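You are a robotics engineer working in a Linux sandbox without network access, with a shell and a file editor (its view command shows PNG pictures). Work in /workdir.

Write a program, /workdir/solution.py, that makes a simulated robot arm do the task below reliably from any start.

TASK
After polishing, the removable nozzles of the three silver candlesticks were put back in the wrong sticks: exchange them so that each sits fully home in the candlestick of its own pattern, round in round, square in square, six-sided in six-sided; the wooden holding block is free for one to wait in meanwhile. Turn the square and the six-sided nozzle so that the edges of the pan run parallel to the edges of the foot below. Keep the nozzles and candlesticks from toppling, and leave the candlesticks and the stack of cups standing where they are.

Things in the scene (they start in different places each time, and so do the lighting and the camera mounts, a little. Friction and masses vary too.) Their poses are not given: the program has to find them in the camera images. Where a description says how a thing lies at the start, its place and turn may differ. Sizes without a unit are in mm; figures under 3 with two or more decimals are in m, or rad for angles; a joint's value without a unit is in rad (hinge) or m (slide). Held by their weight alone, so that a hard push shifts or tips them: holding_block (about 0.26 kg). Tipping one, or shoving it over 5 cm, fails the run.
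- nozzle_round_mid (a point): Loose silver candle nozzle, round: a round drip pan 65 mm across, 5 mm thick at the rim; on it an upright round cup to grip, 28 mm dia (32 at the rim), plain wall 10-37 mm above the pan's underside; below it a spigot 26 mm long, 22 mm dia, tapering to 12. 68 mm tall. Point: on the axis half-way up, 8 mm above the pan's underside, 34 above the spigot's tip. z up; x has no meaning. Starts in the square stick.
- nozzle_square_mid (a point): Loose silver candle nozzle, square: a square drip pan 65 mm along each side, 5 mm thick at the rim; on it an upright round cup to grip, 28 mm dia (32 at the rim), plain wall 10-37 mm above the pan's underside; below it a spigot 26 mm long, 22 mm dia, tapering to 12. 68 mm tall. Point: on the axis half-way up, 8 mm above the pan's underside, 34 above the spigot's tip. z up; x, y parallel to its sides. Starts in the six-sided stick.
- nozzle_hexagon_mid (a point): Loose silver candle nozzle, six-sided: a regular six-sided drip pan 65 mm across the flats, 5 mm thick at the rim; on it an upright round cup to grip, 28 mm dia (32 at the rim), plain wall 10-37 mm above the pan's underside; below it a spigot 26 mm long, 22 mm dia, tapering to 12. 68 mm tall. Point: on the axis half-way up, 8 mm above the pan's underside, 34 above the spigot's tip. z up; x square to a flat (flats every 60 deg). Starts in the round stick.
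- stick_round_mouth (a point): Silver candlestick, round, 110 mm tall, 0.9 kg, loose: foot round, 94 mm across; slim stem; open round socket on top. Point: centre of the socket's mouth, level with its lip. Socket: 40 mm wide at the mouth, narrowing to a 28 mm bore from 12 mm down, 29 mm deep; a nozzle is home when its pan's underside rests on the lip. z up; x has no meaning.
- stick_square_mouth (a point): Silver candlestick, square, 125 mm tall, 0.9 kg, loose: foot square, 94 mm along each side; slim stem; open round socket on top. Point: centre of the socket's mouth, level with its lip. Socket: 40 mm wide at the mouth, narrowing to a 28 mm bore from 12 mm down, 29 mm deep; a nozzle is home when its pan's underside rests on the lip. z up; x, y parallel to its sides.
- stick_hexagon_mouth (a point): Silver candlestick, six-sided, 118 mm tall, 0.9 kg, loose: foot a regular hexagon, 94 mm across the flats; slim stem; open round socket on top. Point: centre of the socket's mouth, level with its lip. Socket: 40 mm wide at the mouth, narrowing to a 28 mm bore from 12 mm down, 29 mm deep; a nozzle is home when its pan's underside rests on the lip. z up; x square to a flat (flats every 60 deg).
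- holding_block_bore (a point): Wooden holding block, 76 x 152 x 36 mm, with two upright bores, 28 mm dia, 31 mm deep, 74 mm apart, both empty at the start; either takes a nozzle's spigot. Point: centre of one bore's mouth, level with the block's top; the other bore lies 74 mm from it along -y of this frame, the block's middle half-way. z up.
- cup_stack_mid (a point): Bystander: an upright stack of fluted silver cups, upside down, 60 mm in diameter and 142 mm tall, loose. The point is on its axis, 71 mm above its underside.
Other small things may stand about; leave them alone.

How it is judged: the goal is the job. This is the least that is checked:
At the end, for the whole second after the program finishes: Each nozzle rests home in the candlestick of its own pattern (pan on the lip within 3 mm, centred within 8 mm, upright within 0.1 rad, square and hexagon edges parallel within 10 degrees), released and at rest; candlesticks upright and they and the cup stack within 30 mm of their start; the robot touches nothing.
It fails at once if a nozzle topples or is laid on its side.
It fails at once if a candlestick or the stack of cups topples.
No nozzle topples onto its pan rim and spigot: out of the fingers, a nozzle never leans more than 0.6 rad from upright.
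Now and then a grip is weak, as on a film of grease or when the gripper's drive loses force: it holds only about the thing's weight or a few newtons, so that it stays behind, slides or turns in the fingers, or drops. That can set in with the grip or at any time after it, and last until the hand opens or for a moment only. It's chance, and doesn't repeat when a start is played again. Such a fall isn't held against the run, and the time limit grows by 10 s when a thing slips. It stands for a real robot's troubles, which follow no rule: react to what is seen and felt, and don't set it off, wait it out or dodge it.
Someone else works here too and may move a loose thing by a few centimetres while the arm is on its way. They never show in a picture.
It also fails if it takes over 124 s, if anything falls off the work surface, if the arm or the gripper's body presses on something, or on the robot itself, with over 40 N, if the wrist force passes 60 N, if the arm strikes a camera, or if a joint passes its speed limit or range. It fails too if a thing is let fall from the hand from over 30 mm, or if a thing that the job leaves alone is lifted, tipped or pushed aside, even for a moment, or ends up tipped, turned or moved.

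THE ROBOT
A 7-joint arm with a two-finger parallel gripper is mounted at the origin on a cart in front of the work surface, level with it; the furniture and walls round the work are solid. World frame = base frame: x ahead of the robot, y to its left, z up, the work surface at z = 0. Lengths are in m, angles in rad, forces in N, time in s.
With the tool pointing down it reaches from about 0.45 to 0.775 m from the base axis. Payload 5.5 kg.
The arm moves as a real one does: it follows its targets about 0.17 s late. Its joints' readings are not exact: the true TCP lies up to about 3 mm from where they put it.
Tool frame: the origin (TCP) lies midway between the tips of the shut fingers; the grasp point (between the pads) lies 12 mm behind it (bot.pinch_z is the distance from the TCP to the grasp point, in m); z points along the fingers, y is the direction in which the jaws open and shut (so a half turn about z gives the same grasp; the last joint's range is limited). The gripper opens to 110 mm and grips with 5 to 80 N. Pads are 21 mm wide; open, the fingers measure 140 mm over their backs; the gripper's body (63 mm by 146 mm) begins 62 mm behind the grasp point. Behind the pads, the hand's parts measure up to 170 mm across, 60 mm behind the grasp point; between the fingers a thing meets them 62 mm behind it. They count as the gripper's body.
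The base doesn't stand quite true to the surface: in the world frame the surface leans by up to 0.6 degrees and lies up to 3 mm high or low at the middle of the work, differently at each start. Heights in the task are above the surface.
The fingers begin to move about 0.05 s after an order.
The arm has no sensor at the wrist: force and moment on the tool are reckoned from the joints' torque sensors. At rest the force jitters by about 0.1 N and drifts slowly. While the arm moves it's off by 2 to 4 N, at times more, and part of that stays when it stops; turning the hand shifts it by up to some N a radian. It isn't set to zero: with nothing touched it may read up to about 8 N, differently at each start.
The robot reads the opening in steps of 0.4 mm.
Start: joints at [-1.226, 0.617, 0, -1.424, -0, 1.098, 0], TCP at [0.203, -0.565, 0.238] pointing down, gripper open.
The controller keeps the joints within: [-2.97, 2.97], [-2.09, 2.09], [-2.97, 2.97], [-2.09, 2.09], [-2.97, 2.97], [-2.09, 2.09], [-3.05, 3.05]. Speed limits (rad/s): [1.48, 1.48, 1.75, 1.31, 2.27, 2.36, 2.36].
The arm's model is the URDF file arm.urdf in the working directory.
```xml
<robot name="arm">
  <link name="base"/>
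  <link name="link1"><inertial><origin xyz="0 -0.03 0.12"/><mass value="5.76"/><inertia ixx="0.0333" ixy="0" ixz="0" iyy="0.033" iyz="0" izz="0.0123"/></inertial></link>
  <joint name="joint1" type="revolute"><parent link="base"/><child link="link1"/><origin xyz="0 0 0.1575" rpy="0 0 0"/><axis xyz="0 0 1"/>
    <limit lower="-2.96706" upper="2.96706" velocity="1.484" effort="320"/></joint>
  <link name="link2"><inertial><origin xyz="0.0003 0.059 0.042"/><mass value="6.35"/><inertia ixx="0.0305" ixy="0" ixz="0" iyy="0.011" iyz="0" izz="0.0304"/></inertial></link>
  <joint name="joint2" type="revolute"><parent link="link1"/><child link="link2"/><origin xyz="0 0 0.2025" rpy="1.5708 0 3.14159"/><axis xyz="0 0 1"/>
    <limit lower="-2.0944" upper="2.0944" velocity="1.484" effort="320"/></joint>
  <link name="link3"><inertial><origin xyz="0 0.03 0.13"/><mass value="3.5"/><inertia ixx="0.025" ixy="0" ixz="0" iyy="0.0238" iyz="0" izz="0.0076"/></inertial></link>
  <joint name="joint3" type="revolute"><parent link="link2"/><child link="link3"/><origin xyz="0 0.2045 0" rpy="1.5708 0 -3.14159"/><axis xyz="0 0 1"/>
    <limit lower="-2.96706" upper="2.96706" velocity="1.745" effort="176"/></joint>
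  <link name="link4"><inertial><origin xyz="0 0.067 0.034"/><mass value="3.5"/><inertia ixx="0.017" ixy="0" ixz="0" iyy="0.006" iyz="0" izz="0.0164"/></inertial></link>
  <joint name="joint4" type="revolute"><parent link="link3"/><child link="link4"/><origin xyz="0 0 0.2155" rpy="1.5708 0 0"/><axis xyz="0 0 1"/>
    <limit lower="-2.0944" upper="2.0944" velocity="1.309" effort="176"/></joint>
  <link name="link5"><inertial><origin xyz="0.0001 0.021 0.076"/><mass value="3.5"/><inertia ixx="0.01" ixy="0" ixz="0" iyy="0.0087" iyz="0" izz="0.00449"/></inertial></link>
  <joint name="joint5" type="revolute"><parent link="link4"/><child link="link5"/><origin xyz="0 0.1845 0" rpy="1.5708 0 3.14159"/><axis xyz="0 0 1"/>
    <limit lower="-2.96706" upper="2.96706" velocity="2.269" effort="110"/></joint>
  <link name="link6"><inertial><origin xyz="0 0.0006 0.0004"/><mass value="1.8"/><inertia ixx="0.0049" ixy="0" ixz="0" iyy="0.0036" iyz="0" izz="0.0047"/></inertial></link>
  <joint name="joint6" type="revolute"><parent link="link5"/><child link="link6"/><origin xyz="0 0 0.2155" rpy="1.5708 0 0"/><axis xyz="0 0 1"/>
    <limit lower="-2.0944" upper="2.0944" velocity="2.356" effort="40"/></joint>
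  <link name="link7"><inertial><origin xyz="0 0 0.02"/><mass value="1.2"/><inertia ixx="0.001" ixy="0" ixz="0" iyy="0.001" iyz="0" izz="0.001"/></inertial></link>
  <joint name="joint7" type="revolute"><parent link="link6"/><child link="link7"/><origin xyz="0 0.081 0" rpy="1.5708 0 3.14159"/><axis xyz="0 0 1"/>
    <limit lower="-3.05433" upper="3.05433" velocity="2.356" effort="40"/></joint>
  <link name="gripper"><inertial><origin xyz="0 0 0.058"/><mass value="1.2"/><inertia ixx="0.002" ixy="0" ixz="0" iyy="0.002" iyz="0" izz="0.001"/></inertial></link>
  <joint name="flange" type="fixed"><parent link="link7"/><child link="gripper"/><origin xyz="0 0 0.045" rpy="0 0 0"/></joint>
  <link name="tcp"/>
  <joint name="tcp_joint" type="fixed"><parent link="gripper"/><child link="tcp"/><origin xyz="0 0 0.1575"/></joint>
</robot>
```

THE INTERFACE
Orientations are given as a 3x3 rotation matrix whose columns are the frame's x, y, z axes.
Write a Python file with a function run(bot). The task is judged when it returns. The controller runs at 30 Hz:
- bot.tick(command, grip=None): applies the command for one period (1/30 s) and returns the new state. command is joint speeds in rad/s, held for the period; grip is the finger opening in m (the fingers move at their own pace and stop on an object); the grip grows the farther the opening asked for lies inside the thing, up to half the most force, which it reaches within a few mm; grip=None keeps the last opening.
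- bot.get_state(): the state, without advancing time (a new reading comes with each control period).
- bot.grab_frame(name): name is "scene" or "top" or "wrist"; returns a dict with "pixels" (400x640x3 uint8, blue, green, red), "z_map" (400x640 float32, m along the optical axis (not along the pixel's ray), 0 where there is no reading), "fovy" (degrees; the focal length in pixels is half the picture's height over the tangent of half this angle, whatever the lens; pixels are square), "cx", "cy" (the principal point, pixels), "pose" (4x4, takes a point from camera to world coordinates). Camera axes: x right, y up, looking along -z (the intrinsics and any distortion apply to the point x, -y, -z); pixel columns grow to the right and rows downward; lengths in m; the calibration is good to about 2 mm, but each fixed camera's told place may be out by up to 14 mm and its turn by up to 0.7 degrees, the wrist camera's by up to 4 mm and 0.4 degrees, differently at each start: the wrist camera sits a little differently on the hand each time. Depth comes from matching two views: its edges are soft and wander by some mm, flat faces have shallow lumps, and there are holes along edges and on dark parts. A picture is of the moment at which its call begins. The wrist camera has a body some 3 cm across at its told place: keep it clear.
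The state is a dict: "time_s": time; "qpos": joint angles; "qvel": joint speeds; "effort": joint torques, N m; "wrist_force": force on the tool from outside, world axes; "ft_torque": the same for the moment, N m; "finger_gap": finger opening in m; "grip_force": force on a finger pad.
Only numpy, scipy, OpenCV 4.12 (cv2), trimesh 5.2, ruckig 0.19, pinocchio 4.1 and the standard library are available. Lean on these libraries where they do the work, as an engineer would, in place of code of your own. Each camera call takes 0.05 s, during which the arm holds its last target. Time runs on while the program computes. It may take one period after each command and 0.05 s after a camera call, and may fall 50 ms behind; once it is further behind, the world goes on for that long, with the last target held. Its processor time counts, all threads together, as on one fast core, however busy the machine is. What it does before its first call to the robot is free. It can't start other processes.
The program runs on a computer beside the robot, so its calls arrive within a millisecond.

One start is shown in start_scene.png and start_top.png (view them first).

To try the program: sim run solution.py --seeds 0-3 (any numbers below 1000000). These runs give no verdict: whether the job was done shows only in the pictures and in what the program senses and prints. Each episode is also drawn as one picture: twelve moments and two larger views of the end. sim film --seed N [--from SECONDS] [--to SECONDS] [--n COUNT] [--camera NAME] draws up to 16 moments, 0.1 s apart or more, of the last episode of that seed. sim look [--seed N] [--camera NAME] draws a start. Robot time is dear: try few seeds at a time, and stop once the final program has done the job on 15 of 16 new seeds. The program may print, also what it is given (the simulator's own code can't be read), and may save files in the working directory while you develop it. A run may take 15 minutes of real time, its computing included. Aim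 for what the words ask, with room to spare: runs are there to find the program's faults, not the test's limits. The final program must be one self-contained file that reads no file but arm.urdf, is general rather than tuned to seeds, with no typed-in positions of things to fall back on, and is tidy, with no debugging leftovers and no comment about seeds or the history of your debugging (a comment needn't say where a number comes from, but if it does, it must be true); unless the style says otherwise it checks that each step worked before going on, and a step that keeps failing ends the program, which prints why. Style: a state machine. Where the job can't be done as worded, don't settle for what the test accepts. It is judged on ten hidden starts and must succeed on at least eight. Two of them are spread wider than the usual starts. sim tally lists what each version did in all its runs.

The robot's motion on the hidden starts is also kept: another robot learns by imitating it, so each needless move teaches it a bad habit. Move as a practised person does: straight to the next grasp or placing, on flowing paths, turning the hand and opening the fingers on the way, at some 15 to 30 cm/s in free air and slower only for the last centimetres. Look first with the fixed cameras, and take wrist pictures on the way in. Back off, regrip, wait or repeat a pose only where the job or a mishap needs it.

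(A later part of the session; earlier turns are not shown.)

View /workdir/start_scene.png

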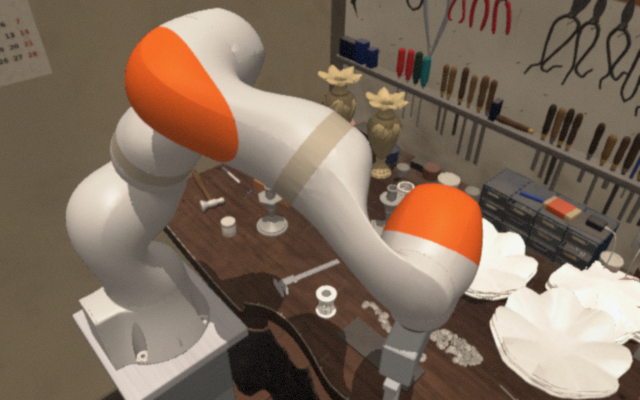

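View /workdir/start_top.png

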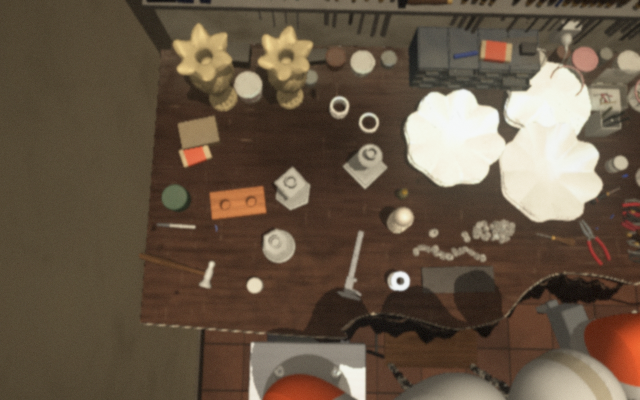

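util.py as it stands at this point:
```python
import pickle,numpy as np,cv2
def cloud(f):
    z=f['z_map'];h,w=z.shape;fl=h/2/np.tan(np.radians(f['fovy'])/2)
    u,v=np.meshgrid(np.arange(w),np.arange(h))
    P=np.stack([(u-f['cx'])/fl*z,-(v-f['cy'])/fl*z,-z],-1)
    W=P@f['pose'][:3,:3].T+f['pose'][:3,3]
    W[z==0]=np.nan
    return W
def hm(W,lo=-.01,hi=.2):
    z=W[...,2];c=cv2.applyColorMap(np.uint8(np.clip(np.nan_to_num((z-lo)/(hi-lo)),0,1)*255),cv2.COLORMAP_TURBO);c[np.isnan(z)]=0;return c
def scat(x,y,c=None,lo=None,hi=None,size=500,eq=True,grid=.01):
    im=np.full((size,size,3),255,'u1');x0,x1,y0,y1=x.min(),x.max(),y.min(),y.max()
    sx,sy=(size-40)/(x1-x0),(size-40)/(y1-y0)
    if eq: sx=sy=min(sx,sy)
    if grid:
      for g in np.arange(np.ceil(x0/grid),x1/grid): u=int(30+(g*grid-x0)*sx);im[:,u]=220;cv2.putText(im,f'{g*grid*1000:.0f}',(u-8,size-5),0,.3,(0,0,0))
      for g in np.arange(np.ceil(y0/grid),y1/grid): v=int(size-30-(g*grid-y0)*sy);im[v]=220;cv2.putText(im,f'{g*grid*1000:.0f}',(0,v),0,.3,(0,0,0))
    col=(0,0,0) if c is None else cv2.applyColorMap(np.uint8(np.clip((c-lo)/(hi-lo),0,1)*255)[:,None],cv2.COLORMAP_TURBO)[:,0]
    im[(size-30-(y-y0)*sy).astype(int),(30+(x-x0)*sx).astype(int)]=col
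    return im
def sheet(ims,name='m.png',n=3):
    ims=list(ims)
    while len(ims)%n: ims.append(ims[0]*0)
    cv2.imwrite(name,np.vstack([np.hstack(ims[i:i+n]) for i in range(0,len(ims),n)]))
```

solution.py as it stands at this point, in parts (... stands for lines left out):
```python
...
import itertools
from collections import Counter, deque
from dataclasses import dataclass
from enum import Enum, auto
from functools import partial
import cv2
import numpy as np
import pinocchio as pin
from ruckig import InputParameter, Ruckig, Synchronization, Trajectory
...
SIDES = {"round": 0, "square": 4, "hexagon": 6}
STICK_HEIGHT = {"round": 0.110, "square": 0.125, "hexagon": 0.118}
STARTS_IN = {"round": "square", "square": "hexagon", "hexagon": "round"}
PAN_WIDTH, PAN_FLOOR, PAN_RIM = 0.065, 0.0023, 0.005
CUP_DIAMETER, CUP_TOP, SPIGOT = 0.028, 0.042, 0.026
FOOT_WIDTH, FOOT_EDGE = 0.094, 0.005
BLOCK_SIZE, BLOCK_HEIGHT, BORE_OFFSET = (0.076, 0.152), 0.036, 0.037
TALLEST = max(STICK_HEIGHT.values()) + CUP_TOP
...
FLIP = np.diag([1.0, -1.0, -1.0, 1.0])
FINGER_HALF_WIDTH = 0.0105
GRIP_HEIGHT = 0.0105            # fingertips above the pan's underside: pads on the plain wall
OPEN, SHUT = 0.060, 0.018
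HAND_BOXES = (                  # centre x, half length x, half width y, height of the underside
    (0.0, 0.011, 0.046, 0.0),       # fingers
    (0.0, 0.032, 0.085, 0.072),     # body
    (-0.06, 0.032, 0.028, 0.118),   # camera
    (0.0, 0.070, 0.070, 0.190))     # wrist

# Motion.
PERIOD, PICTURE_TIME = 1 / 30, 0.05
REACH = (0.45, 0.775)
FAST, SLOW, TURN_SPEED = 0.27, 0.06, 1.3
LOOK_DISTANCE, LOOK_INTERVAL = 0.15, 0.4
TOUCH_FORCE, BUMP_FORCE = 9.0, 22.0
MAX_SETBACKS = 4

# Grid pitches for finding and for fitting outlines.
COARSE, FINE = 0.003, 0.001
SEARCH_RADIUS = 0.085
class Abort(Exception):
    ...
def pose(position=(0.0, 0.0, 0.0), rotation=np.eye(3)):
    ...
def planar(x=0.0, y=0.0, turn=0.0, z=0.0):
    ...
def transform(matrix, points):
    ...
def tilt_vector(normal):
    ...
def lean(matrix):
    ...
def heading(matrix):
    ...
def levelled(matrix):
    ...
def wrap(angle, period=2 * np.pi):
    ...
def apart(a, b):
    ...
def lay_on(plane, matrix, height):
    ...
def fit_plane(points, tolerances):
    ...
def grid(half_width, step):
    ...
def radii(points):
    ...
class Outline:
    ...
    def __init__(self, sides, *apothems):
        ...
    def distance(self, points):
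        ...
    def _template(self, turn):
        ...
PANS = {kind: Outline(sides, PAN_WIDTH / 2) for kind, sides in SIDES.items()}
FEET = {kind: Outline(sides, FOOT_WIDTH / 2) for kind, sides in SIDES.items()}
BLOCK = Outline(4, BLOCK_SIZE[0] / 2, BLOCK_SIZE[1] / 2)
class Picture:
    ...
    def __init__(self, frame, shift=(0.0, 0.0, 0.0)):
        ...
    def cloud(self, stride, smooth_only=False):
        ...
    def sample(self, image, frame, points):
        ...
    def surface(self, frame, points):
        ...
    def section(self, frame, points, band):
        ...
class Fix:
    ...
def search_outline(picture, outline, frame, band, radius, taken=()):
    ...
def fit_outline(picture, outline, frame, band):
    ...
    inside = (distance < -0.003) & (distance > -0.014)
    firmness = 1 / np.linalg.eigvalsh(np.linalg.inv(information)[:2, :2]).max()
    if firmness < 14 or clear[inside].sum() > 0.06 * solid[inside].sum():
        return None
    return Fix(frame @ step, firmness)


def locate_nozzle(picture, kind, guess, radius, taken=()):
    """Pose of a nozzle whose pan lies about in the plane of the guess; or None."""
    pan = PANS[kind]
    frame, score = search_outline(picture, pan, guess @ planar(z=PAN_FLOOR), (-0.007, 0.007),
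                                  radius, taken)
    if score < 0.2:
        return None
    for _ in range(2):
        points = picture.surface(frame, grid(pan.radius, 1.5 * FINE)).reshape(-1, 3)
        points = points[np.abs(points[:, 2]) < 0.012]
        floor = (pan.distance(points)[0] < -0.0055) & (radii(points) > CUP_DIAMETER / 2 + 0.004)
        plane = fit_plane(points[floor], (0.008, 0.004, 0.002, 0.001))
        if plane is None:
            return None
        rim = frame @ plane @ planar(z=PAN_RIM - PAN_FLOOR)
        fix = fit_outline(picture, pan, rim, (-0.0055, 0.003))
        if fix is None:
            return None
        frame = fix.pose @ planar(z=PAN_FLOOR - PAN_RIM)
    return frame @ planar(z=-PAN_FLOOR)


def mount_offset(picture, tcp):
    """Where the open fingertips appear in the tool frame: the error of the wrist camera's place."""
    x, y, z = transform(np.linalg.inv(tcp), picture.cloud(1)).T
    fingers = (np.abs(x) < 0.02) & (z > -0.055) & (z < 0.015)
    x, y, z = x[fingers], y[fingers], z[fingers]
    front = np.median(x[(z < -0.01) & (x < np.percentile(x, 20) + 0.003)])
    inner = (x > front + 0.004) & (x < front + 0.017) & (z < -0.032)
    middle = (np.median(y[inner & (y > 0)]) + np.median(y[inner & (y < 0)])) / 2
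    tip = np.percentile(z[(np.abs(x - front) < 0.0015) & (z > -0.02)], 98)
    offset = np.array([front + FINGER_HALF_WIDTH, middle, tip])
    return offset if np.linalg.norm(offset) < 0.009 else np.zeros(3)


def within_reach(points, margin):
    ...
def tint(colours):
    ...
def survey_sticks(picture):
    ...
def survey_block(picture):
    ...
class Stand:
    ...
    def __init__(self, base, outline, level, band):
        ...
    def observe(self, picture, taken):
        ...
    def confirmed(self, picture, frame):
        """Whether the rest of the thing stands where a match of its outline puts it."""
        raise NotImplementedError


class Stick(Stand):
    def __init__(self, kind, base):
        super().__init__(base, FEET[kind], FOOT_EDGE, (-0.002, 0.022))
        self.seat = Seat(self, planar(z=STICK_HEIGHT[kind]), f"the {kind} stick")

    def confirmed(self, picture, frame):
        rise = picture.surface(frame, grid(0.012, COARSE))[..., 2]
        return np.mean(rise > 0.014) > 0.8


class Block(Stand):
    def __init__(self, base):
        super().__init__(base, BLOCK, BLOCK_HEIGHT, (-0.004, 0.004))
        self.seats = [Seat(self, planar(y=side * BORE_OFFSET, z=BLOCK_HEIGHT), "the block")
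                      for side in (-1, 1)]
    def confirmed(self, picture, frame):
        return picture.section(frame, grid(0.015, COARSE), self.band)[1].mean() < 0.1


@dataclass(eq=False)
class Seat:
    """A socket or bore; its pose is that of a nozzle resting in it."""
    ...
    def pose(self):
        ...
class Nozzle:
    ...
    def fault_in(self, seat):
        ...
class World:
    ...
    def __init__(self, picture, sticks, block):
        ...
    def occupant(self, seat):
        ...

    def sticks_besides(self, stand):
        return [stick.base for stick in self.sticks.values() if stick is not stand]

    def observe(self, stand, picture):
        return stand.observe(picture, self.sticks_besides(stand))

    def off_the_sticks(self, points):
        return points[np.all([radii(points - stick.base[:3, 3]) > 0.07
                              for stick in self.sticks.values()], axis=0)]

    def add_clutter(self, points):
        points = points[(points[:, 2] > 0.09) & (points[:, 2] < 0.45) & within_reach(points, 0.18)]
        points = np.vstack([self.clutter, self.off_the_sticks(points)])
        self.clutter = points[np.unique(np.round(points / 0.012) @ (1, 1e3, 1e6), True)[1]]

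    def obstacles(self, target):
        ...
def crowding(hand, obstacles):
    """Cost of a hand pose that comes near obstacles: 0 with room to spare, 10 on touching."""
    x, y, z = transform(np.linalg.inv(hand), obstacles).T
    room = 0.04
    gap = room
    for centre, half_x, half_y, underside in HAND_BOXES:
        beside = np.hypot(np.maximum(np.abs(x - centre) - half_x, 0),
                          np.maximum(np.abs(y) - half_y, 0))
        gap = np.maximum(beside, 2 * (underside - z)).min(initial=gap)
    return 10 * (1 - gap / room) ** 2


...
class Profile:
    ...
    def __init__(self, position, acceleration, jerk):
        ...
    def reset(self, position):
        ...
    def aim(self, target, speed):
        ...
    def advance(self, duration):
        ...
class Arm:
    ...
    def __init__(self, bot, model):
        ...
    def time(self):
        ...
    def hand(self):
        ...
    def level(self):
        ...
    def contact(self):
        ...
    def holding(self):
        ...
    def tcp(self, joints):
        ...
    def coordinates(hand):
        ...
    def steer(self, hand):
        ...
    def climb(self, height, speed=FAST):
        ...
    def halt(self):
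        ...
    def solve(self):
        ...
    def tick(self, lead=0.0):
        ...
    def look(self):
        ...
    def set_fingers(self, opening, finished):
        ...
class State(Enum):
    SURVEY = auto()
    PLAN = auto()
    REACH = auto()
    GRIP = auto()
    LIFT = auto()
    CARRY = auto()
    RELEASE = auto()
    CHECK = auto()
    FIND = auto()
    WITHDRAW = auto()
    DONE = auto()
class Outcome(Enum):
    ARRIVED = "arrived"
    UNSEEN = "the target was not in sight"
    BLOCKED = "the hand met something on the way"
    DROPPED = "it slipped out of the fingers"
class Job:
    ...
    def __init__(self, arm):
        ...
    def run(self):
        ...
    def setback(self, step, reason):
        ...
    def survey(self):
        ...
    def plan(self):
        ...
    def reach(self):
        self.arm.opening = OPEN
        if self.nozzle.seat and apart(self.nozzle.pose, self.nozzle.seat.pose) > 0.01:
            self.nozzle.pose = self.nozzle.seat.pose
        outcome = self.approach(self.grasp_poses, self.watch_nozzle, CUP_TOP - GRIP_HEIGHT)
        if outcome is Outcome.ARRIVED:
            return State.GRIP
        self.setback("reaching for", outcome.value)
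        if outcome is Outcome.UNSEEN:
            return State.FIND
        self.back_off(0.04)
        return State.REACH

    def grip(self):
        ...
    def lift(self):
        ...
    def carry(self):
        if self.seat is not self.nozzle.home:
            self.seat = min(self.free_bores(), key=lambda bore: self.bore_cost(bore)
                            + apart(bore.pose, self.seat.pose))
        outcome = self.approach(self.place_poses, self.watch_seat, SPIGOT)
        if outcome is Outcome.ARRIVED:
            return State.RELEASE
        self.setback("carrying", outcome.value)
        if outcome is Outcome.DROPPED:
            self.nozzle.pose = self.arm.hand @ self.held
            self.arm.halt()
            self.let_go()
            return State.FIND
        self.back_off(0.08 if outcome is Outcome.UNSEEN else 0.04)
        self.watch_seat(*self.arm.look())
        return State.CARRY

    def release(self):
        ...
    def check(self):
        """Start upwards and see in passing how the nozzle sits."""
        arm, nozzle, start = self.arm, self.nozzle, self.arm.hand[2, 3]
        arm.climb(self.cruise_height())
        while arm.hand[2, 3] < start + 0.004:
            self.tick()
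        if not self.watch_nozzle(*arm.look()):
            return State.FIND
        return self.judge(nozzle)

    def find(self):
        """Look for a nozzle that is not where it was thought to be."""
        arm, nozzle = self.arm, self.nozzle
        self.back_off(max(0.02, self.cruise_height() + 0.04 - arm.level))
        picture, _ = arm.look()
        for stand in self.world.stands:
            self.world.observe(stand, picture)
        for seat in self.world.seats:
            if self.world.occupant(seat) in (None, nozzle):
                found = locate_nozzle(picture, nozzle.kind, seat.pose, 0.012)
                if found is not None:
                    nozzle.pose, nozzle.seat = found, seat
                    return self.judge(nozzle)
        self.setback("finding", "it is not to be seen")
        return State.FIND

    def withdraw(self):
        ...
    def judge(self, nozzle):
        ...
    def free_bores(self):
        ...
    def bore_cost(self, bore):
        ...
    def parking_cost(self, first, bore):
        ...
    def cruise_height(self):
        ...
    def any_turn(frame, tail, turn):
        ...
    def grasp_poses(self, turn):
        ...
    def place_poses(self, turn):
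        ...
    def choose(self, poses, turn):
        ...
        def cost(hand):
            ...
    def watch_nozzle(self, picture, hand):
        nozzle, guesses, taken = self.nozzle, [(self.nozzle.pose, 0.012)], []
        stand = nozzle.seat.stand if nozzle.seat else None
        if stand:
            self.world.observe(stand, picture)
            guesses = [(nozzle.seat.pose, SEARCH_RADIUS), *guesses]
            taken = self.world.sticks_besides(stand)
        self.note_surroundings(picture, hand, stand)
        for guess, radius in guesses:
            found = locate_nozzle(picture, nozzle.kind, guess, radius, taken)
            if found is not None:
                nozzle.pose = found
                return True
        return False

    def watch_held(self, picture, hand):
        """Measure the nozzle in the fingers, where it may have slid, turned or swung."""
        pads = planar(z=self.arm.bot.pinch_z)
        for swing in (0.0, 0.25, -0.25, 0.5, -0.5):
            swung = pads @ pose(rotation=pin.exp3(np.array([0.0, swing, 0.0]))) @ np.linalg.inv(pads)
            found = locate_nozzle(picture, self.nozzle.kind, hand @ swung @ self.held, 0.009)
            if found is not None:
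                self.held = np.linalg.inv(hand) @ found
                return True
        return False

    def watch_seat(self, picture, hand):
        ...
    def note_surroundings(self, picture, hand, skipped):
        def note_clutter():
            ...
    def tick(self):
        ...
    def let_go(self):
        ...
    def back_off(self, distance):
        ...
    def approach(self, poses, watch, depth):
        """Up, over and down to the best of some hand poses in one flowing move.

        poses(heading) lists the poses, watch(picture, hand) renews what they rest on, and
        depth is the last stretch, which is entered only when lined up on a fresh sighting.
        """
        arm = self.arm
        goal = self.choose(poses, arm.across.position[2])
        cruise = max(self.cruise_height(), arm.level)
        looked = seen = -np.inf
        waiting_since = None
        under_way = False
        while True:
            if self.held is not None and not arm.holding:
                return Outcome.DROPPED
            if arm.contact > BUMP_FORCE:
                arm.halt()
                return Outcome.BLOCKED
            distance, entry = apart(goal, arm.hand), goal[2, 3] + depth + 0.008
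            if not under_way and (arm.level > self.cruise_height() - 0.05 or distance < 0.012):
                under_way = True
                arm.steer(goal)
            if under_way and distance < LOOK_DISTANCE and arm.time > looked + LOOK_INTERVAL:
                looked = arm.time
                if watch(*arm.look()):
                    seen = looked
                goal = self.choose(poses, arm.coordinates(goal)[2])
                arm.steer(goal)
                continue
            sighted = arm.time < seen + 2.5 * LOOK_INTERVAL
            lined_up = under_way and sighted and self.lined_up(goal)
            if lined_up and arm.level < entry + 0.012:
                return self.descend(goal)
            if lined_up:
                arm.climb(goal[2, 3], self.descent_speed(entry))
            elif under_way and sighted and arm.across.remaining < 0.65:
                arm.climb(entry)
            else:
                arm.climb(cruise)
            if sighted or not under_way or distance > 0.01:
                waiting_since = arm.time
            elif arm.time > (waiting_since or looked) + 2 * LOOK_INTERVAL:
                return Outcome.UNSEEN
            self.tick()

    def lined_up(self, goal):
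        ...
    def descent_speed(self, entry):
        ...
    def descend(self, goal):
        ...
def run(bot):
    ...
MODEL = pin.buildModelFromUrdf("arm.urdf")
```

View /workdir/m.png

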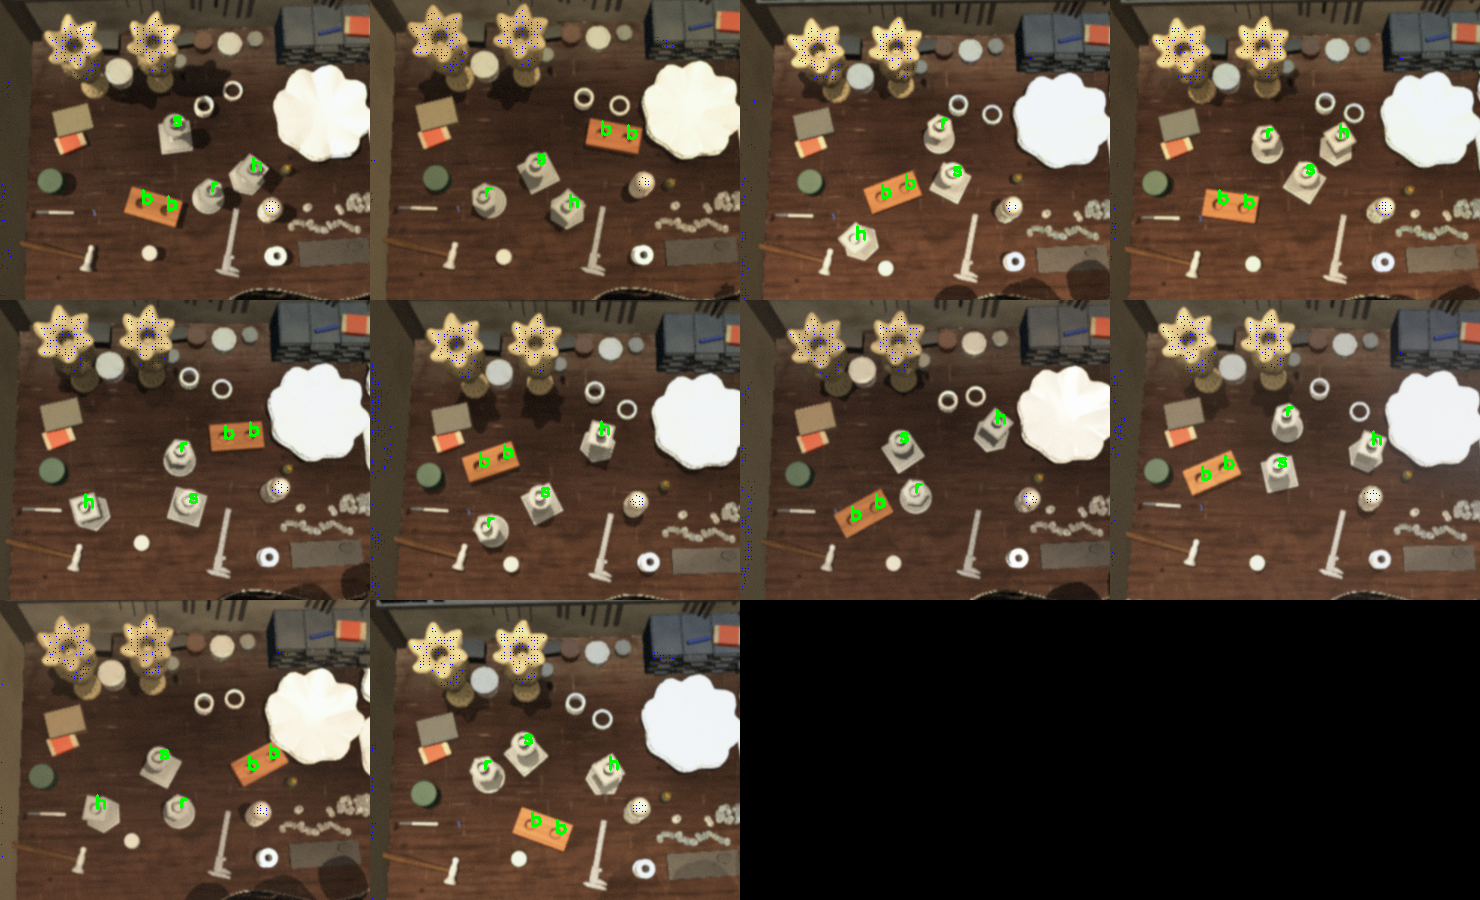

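```bash
cd /workdir; python - <<'E'
s=open('solution.py').read()
s=s.replace('''    room = 0.04
    gap = room
    for centre, half_x, half_y, underside in HAND_BOXES:
        beside = np.hypot(np.maximum(np.abs(x - centre) - half_x, 0),
                          np.maximum(np.abs(y) - half_y, 0))
        gap = np.maximum(beside, 2 * (underside - z)).min(initial=gap)
    return 10 * (1 - gap / room) ** 2
''','''    room, cost = 0.035, 0.0
    for centre, half_x, half_y, underside in HAND_BOXES:
        beside = np.hypot(np.maximum(np.abs(x - centre) - half_x, 0),
                          np.maximum(np.abs(y) - half_y, 0))
        gap = np.maximum(beside, 2 * (underside - z)).min(initial=room)
        cost += 10 * (1 - gap / room) ** 2
    return cost
''').replace("0 with room to spare, 10 on touching","0 with room to spare, 10 a part touching")
s=s.replace('''    def off_the_sticks(self, points):
        return points[np.all([radii(points - stick.base[:3, 3]) > 0.07
                              for stick in self.sticks.values()], axis=0)]
''','''    def off_the_seats(self, points):
        """The points that belong neither to a stick nor to a nozzle in the block."""
        return points[np.all([radii(points - seat.pose[:3, 3])
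                              > (0.03 if seat.stand is self.block else 0.07)
                              for seat in self.seats], axis=0)]
''').replace("off_the_sticks","off_the_seats").replace("(points[:, 2] > 0.09) & (points[:, 2] < 0.45) & within_reach(points, 0.18)]","(points[:, 2] > 0.05) & (points[:, 2] < 0.45) & within_reach(points, 0.18)]")
open('solution.py','w').write(s)
E
cat > devtail.py <<'E'

# ======== dev instrumentation
import pickle,time as _t
class Rec:
    def __init__(s,b): s.b=b;s.pinch_z=b.pinch_z;s.log=[];s.fr=[];s.tag='';s.last=None
    def get_state(s): s.last=s.b.get_state();return s.last
    def tick(s,c,g=None): s.last=s.b.tick(c,g);s.log.append((np.array(c),g,s.last,s.tag));return s.last
    def grab_frame(s,n):
        f=s.b.grab_frame(n);s.fr.append(dict(f,s=s.last,tag=s.tag,name=n));return f
_V=[]
def _f(T,per=2*np.pi): return '(%.1f %.1f %.1f h%.1f l%.1f)'%(*(T[:3,3]*1e3),np.degrees(wrap(heading(T),per)),np.degrees(lean(T)))
def _wrap(name):
    g=getattr(Job,name)
    def w(self):
        self.arm.bot.tag=name;t=self.arm.time;r=g(self);n=self.nozzle;a=self.arm
        m=f'{t:5.2f} {name} '
        if name=='plan' and r is State.REACH: m+=f'{n.kind}->{self.seat.name}'
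        if name in('reach','carry'): m+=_f(a.hand)+' F%.1f crowd %.1f'%(a.contact,crowding(a.hand,self.world.obstacles(a.hand)))
        if name in('lift','carry') and self.held is not None: m+=' held'+_f(self.held)+' gap %.1f f %.0f'%(a.state['finger_gap']*1e3,a.state['grip_force'])
        if name in('check','find') and n.seat: m+=n.kind+' in '+n.seat.name+_f(np.linalg.inv(n.seat.pose)@n.pose,PANS[n.kind].period);print(m)
        _V.append(m);return r
    setattr(Job,name,w)
for _s in State:
    if _s is not State.DONE: _wrap(_s.name.lower())
for _n in('watch_nozzle','watch_seat'):
    def _mk(g,_n=_n):
        def w(self,p,h):
            r=g(self,p,h);T=self.nozzle.pose if _n=='watch_nozzle' else self.seat.pose
            _V.append(f'      {self.arm.time:.2f} #{len(self.arm.bot.fr)-1} {_n} {r} {_f(T)} hand{_f(h)}'+(' held'+_f(self.held) if self.held is not None else ''));return r
        return w
    setattr(Job,_n,_mk(getattr(Job,_n)))
_o=Stand.observe
def _obs(self,p,t):
    b,w=self.base,self.weight;r=_o(self,p,t)
    if r and apart(b,self.base)>(.005 if w else .035):
        m=f'      MOVED {self.seat.name if isinstance(self,Stick) else "block"} {apart(b,self.base)*1e3:.0f} mm first={not w} t={_R.last["time_s"]:.1f}';_V.append(m);print(m)
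    return r
Stand.observe=_obs
_run=run
def run(bot):
    global _R
    _R=r=Rec(bot)
    try: _run(r)
    finally:
        k='%.5f'%r.fr[0]['pose'][0,3];print('key',k)
        weak=[s['time_s'] for c,g,s,t in r.log if t in('lift','carry') and s['grip_force']<25]
        if weak: print('low grip force',weak[0],weak[-1],len(weak))
        open(f'data/run_{k}.txt','w').write('\n'.join(_V)+'\n');pickle.dump((r.fr,r.log),open(f'data/run_{k}.pkl','wb'))
E
cat > go.sh <<'E'
cat solution.py devtail.py > dev.py; sim run dev.py --seeds $1
E
sh go.sh 1; cat data/run_*.txt
```

```text
seed 1: ran (32.27 s, 0.18 s of it while the program computed)
  peaks (forces smoothed over 0.04 s; joint_speed as a share of its limit): {'wrist_N': 3.6, 'joint_speed': 0.69}
  printed:
     8.48 check round in the block(-0.3 0.1 1.4 h37.6 l0.5)
      9.8 s  finding the round nozzle: it is not to be seen
     8.90 find round in the block(-0.3 0.7 0.8 h37.5 l0.5)
     9.78 find round in the block(0.4 2.2 0.4 h0.0 l0.7)
    16.00 check square in the square stick(-0.6 -0.1 -0.1 h-0.1 l0.0)
    22.28 check hexagon in the hexagon stick(0.4 -0.2 -0.1 h-0.0 l0.2)
    30.05 check round in the round stick(-0.2 -0.8 -0.1 h-0.0 l0.1)
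     30.9 s  all three nozzles are home
    key 0.31865
    low grip force 26.2667 29.9167 106
seed 1 drawn, picture: /workdir/pics/film_12_1.png
1 run
 0.00 survey 
 0.00 plan round->the block
      3.13 #2 watch_nozzle True (566.5 36.1 125.3 h25.8 l0.2) hand(563.2 -84.2 237.5 h109.8 l0.0)
      3.55 #3 watch_nozzle True (567.1 37.1 125.4 h26.2 l0.4) hand(565.8 16.6 237.4 h109.8 l0.0)
 0.00 reach (567.1 37.1 136.9 h109.8 l0.0) F1.6 crowd 0.0
 4.95 grip 
 5.15 lift  held(-0.0 0.1 -10.8 h-83.6 l0.7) gap 27.7 f 40
      6.48 #5 watch_seat True (673.6 -146.9 36.0 h-11.3 l0.4) hand(612.7 -24.1 225.5 h109.8 l0.0) held(0.1 -0.1 -11.0 h-83.6 l0.4)
      6.90 #6 watch_seat True (673.4 -147.0 35.9 h-11.6 l0.4) hand(659.5 -115.4 217.8 h109.7 l0.0) held(0.2 -0.0 -11.1 h-83.6 l0.1)
      7.32 #7 watch_seat True (672.9 -146.3 35.6 h-11.4 l0.4) hand(673.4 -146.7 132.4 h109.7 l0.0) held(-0.1 0.1 -10.9 h-83.6 l0.6)
 5.70 carry (672.9 -146.2 47.8 h109.8 l0.0) F0.8 crowd 0.0 held(-0.1 0.1 -10.9 h-83.6 l0.6) gap 27.7 f 40
 8.35 release 
      8.90 #8 watch_nozzle False (672.8 -146.3 36.8 h26.2 l0.6) hand(672.8 -146.1 54.9 h109.8 l0.0)
 8.48 check round in the block(-0.3 0.1 1.4 h37.6 l0.5)
 8.90 find round in the block(-0.3 0.7 0.8 h37.5 l0.5)
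 9.78 find round in the block(0.4 2.2 0.4 h0.0 l0.7)
10.40 plan square->the square stick
      11.32 #11 watch_nozzle True (458.3 -45.1 119.4 h45.4 l1.0) hand(580.3 -96.1 262.4 h109.8 l0.0)
      11.73 #12 watch_nozzle True (455.3 -44.5 119.2 h46.9 l0.5) hand(486.5 -58.3 255.0 h109.8 l0.0)
10.40 reach (455.3 -44.5 130.4 h109.8 l0.0) F1.1 crowd 0.0
13.20 grip 
13.40 lift  held(0.4 -0.1 -11.0 h-64.5 l0.4) gap 27.7 f 40
      14.07 #14 watch_seat True (565.6 37.2 125.2 h26.4 l0.4) hand(455.8 -44.6 181.0 h109.8 l0.0) held(0.3 -0.2 -11.0 h-64.5 l0.4)
      14.48 #15 watch_seat True (566.4 37.4 125.3 h26.4 l0.4) hand(474.1 -33.5 224.5 h106.4 l0.0) held(0.2 0.0 -11.0 h-64.3 l0.5)
      14.90 #16 watch_seat True (566.6 36.8 125.3 h26.4 l0.3) hand(548.7 19.1 194.6 h94.9 l0.0) held(0.2 0.1 -11.0 h-64.2 l0.6)
13.95 carry (566.6 36.6 137.7 h90.6 l0.0) F2.2 crowd 0.0 held(0.2 0.1 -11.0 h-64.2 l0.6) gap 27.7 f 40
15.87 release 
      16.42 #17 watch_nozzle True (566.7 36.6 125.1 h26.4 l0.3) hand(566.6 36.6 144.5 h90.6 l0.0)
16.00 check square in the square stick(-0.6 -0.1 -0.1 h-0.1 l0.0)
16.42 plan hexagon->the hexagon stick
      16.97 #18 watch_nozzle False (484.5 175.8 110.6 h24.0 l0.4) hand(558.8 55.6 201.0 h90.6 l0.0)
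      17.38 #19 watch_nozzle True (486.0 176.2 110.7 h32.5 l0.3) hand(515.1 139.3 202.0 h90.6 l0.0)
      17.80 #20 watch_nozzle True (486.4 177.0 110.8 h32.5 l0.3) hand(486.5 175.1 194.2 h90.6 l0.0)
16.42 reach (486.4 177.0 122.1 h90.6 l0.0) F1.1 crowd 0.0
18.83 grip 
19.03 lift  held(0.2 -0.0 -10.8 h-59.3 l0.2) gap 27.7 f 40
      20.47 #22 watch_seat True (458.3 -44.1 119.2 h27.6 l0.3) hand(487.8 86.7 225.5 h89.2 l0.0) held(0.1 -0.1 -10.8 h-59.7 l0.3)
      20.88 #23 watch_seat True (457.0 -44.3 119.1 h27.6 l0.3) hand(472.0 -11.6 220.4 h87.8 l0.0) held(0.2 -0.1 -10.8 h-59.5 l0.2)
19.58 carry (456.8 -44.4 131.2 h87.1 l0.0) F0.5 crowd 0.0 held(0.2 -0.1 -10.8 h-59.5 l0.2) gap 27.7 f 40
22.15 release 
      22.70 #24 watch_nozzle True (457.1 -44.3 118.8 h27.6 l0.2) hand(456.7 -44.4 138.3 h87.1 l0.0)
22.28 check hexagon in the hexagon stick(0.4 -0.2 -0.1 h-0.0 l0.2)
22.70 plan round->the round stick
      23.62 #25 watch_nozzle True (667.1 -139.1 36.2 h-11.3 l5.0) hand(555.7 -82.9 202.3 h87.1 l0.0)
      24.03 #26 watch_nozzle False (667.1 -139.1 36.2 h-11.3 l5.0) hand(642.0 -124.3 202.0 h87.8 l0.4)
      24.45 #27 watch_nozzle True (673.0 -148.2 36.1 h-11.2 l0.2) hand(671.6 -137.3 157.8 h88.9 l3.8)
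      24.87 #28 watch_nozzle False (673.0 -148.2 36.1 h-11.2 l0.2) hand(668.0 -140.8 88.8 h87.2 l4.0)
22.70 reach (672.9 -148.2 47.5 h87.1 l0.0) F0.9 crowd 0.0
25.87 grip 
26.07 lift  held(1.8 -0.2 -12.8 h-98.4 l0.5) gap 28.4 f 2
      28.23 #30 watch_seat True (486.9 175.8 110.5 h24.0 l0.3) hand(578.1 75.7 225.5 h87.1 l0.0) held(1.9 -0.2 -12.9 h-98.4 l0.2)
      28.65 #31 watch_seat True (486.9 177.0 110.7 h24.0 l0.2) hand(519.1 148.9 217.6 h87.1 l0.4) held(2.3 -0.0 -12.9 h-98.4 l0.4)
26.62 carry (486.7 174.6 124.8 h87.1 l0.0) F0.9 crowd 0.0 held(2.3 -0.0 -12.9 h-98.4 l0.4) gap 28.4 f 2
29.92 release 
      30.47 #32 watch_nozzle True (486.7 176.7 110.6 h24.0 l0.2) hand(486.7 174.6 131.9 h87.1 l0.0)
30.05 check round in the round stick(-0.2 -0.8 -0.1 h-0.0 l0.1)
30.47 plan 
30.47 withdraw
```

```bash
cd /workdir; python - <<'E'
s=open('solution.py').read()
a=s.index('def locate_nozzle');b=s.index('def mount_offset')
s=s[:a]+'''def locate_nozzle(picture, kind, guess, sink=0.003):
    """Pose of a nozzle within some mm of the guess, at any turn; or None.

    Whatever lies more than `sink` below the pan's floor is taken for background.
    """
    pan, frame = PANS[kind], guess @ planar(z=PAN_FLOOR)
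    rise = PAN_RIM - PAN_FLOOR
    band = (-rise - sink, 0.003)
    for shape in (PANS["round"], pan):      # the round pan fits inside each, however turned
        points = picture.surface(frame, grid(pan.radius, 1.5 * FINE)).reshape(-1, 3)
        points = points[np.abs(points[:, 2]) < 0.012]
        floor = (shape.distance(points)[0] < -0.0055) & (radii(points) > CUP_DIAMETER / 2 + 0.004)
        plane = fit_plane(points[floor], (0.008, 0.004, 0.002, 0.001))
        if plane is None:
            return None
        rim, score = search_outline(picture, pan, frame @ plane @ planar(z=rise), band, 0.009)
        fix = fit_outline(picture, pan, rim, band) if score > 0.2 else None
        if fix is None:
            return None
        frame = fix.pose @ planar(z=-rise)
    return frame @ planar(z=-PAN_FLOOR)


'''+s[b:]
s=s.replace('''        self.seat = Seat(self, planar(z=STICK_HEIGHT[kind]), f"the {kind} stick")
''','''        self.seat = Seat(self, planar(z=STICK_HEIGHT[kind]), f"the {kind} stick")
''')
s=s.replace('''        return np.mean(rise > 0.014) > 0.8
''','''        return np.mean(rise > 0.014) > 0.8

    def locate(self, picture, kind, seat, taken):
        """The pan may hide the foot, so it is searched for in its own right."""
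        level = lay_on(picture.table, seat.pose, seat.offset[2, 3] + PAN_FLOOR)
        match, _ = search_outline(picture, PANS[kind], level, (-0.006, 0.007), SEARCH_RADIUS, taken)
        return locate_nozzle(picture, kind, match @ planar(z=-PAN_FLOOR))
''')
s=s.replace('''self.band)[1].mean() < 0.1
''','''self.band)[1].mean() < 0.1

    def locate(self, picture, kind, seat, taken):
        """The block's top lies only the floor's thickness below the pan's floor."""
        return locate_nozzle(picture, kind, seat.pose, sink=PAN_FLOOR / 2)
''')
s=s.replace('''        raise NotImplementedError
''','''        raise NotImplementedError

    def locate(self, picture, kind, seat, taken):
        """Pose of a nozzle resting in one of the seats; or None."""
        raise NotImplementedError
''')
s=s.replace('''    def off_the_seats(''','''    def locate(self, nozzle, seat, picture):
        return seat.stand.locate(picture, nozzle.kind, seat, self.sticks_besides(seat.stand))

    def off_the_seats(''')
s=s.replace("found = locate_nozzle(picture, nozzle.kind, seat.pose, 0.012)","found = self.world.locate(nozzle, seat, picture)")
a=s.index('        nozzle, guesses, taken =');b=s.index('    def watch_held')
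s=s[:a]+'''        nozzle, seat = self.nozzle, self.nozzle.seat
        self.world.observe(seat.stand, picture)
        self.note_surroundings(picture, hand, seat.stand)
        found = self.world.locate(nozzle, seat, picture)
        if found is not None:
            nozzle.pose = found
        elif apart(nozzle.pose, seat.pose) > 0.008:
            nozzle.pose = seat.pose
        return found is not None

'''+s[b:]
s=s.replace("hand @ swung @ self.held, 0.009)","hand @ swung @ self.held)")
s=s.replace("FAST, SLOW, TURN_SPEED = 0.27, 0.06","FAST, SLOW, TURN_SPEED = 0.27, 0.075")
s=s.replace('''            if under_way and distance < LOOK_DISTANCE and arm.time > looked + LOOK_INTERVAL:
                looked = arm.time
''','''            last_look = arm.level < entry + 0.025 < looked_from - 0.015
            if under_way and distance < LOOK_DISTANCE and (
                    last_look or arm.time > looked + LOOK_INTERVAL):
                looked, looked_from = arm.time, arm.level
''').replace("looked = seen = -np.inf","looked = looked_from = seen = -np.inf")
open('solution.py','w').write(s)
E
cat > a4.py <<'E'
from util import *
from solution import *
import sys
fr,log=pickle.load(open('data/run_0.31865.pkl','rb'))
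class B:
    def get_state(s): return fr[0]['s']
arm=Arm(B(),MODEL);T=lambda f:arm.tcp(f['s']['qpos']);off=mount_offset(Picture(fr[1]),T(fr[1]))
def f_(T,per=2*np.pi): return None if T is None else '(%.1f %.1f %.1f h%.1f l%.1f)'%(*(T[:3,3]*1e3),np.degrees(wrap(heading(T),per)),np.degrees(lean(T)))
for i in (8,9,10,11,25,26,27,28):
    p=Picture(fr[i],-T(fr[i])[:3,:3]@off);print(i,f_(locate_nozzle(p,'round',planar(.672,-.147,0,.036),PAN_FLOOR/2)))
sheet([fr[i]['pixels'] for i in (7,8,15,16,28,31)],n=2)
t=np.array([s['time_s'] for c,g,s,_ in log]);P=np.array([arm.tcp(s['qpos'])[:3,3] for c,g,s,_ in log]);v=np.linalg.norm(np.diff(P,axis=0),axis=1)/np.diff(t)
im=np.full((500,1600,3),255,'u1');cv2.polylines(im,[np.int32(np.c_[t[1:]*50,490-v*1400])],False,(0,0,0));cv2.polylines(im,[np.int32(np.c_[t*50,490-P[:,2]*1400])],False,(0,0,255));cv2.imwrite('m2.png',im)
E
python a4.py
```

View /workdir/m.png

View /workdir/m2.png

```text
8 (673.3 -146.7 35.7 h0.0 l0.4)
9 (673.0 -146.9 36.4 h0.0 l0.3)
10 (673.3 -146.7 36.6 h0.0 l0.4)
11 (672.4 -146.0 36.5 h0.0 l0.4)
25 (672.9 -145.8 36.3 h0.0 l0.2)
26 (673.2 -146.7 36.3 h0.0 l0.1)
27 (673.0 -147.1 36.0 h0.0 l0.3)
28 (673.2 -146.9 35.9 h-0.0 l0.3)
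```

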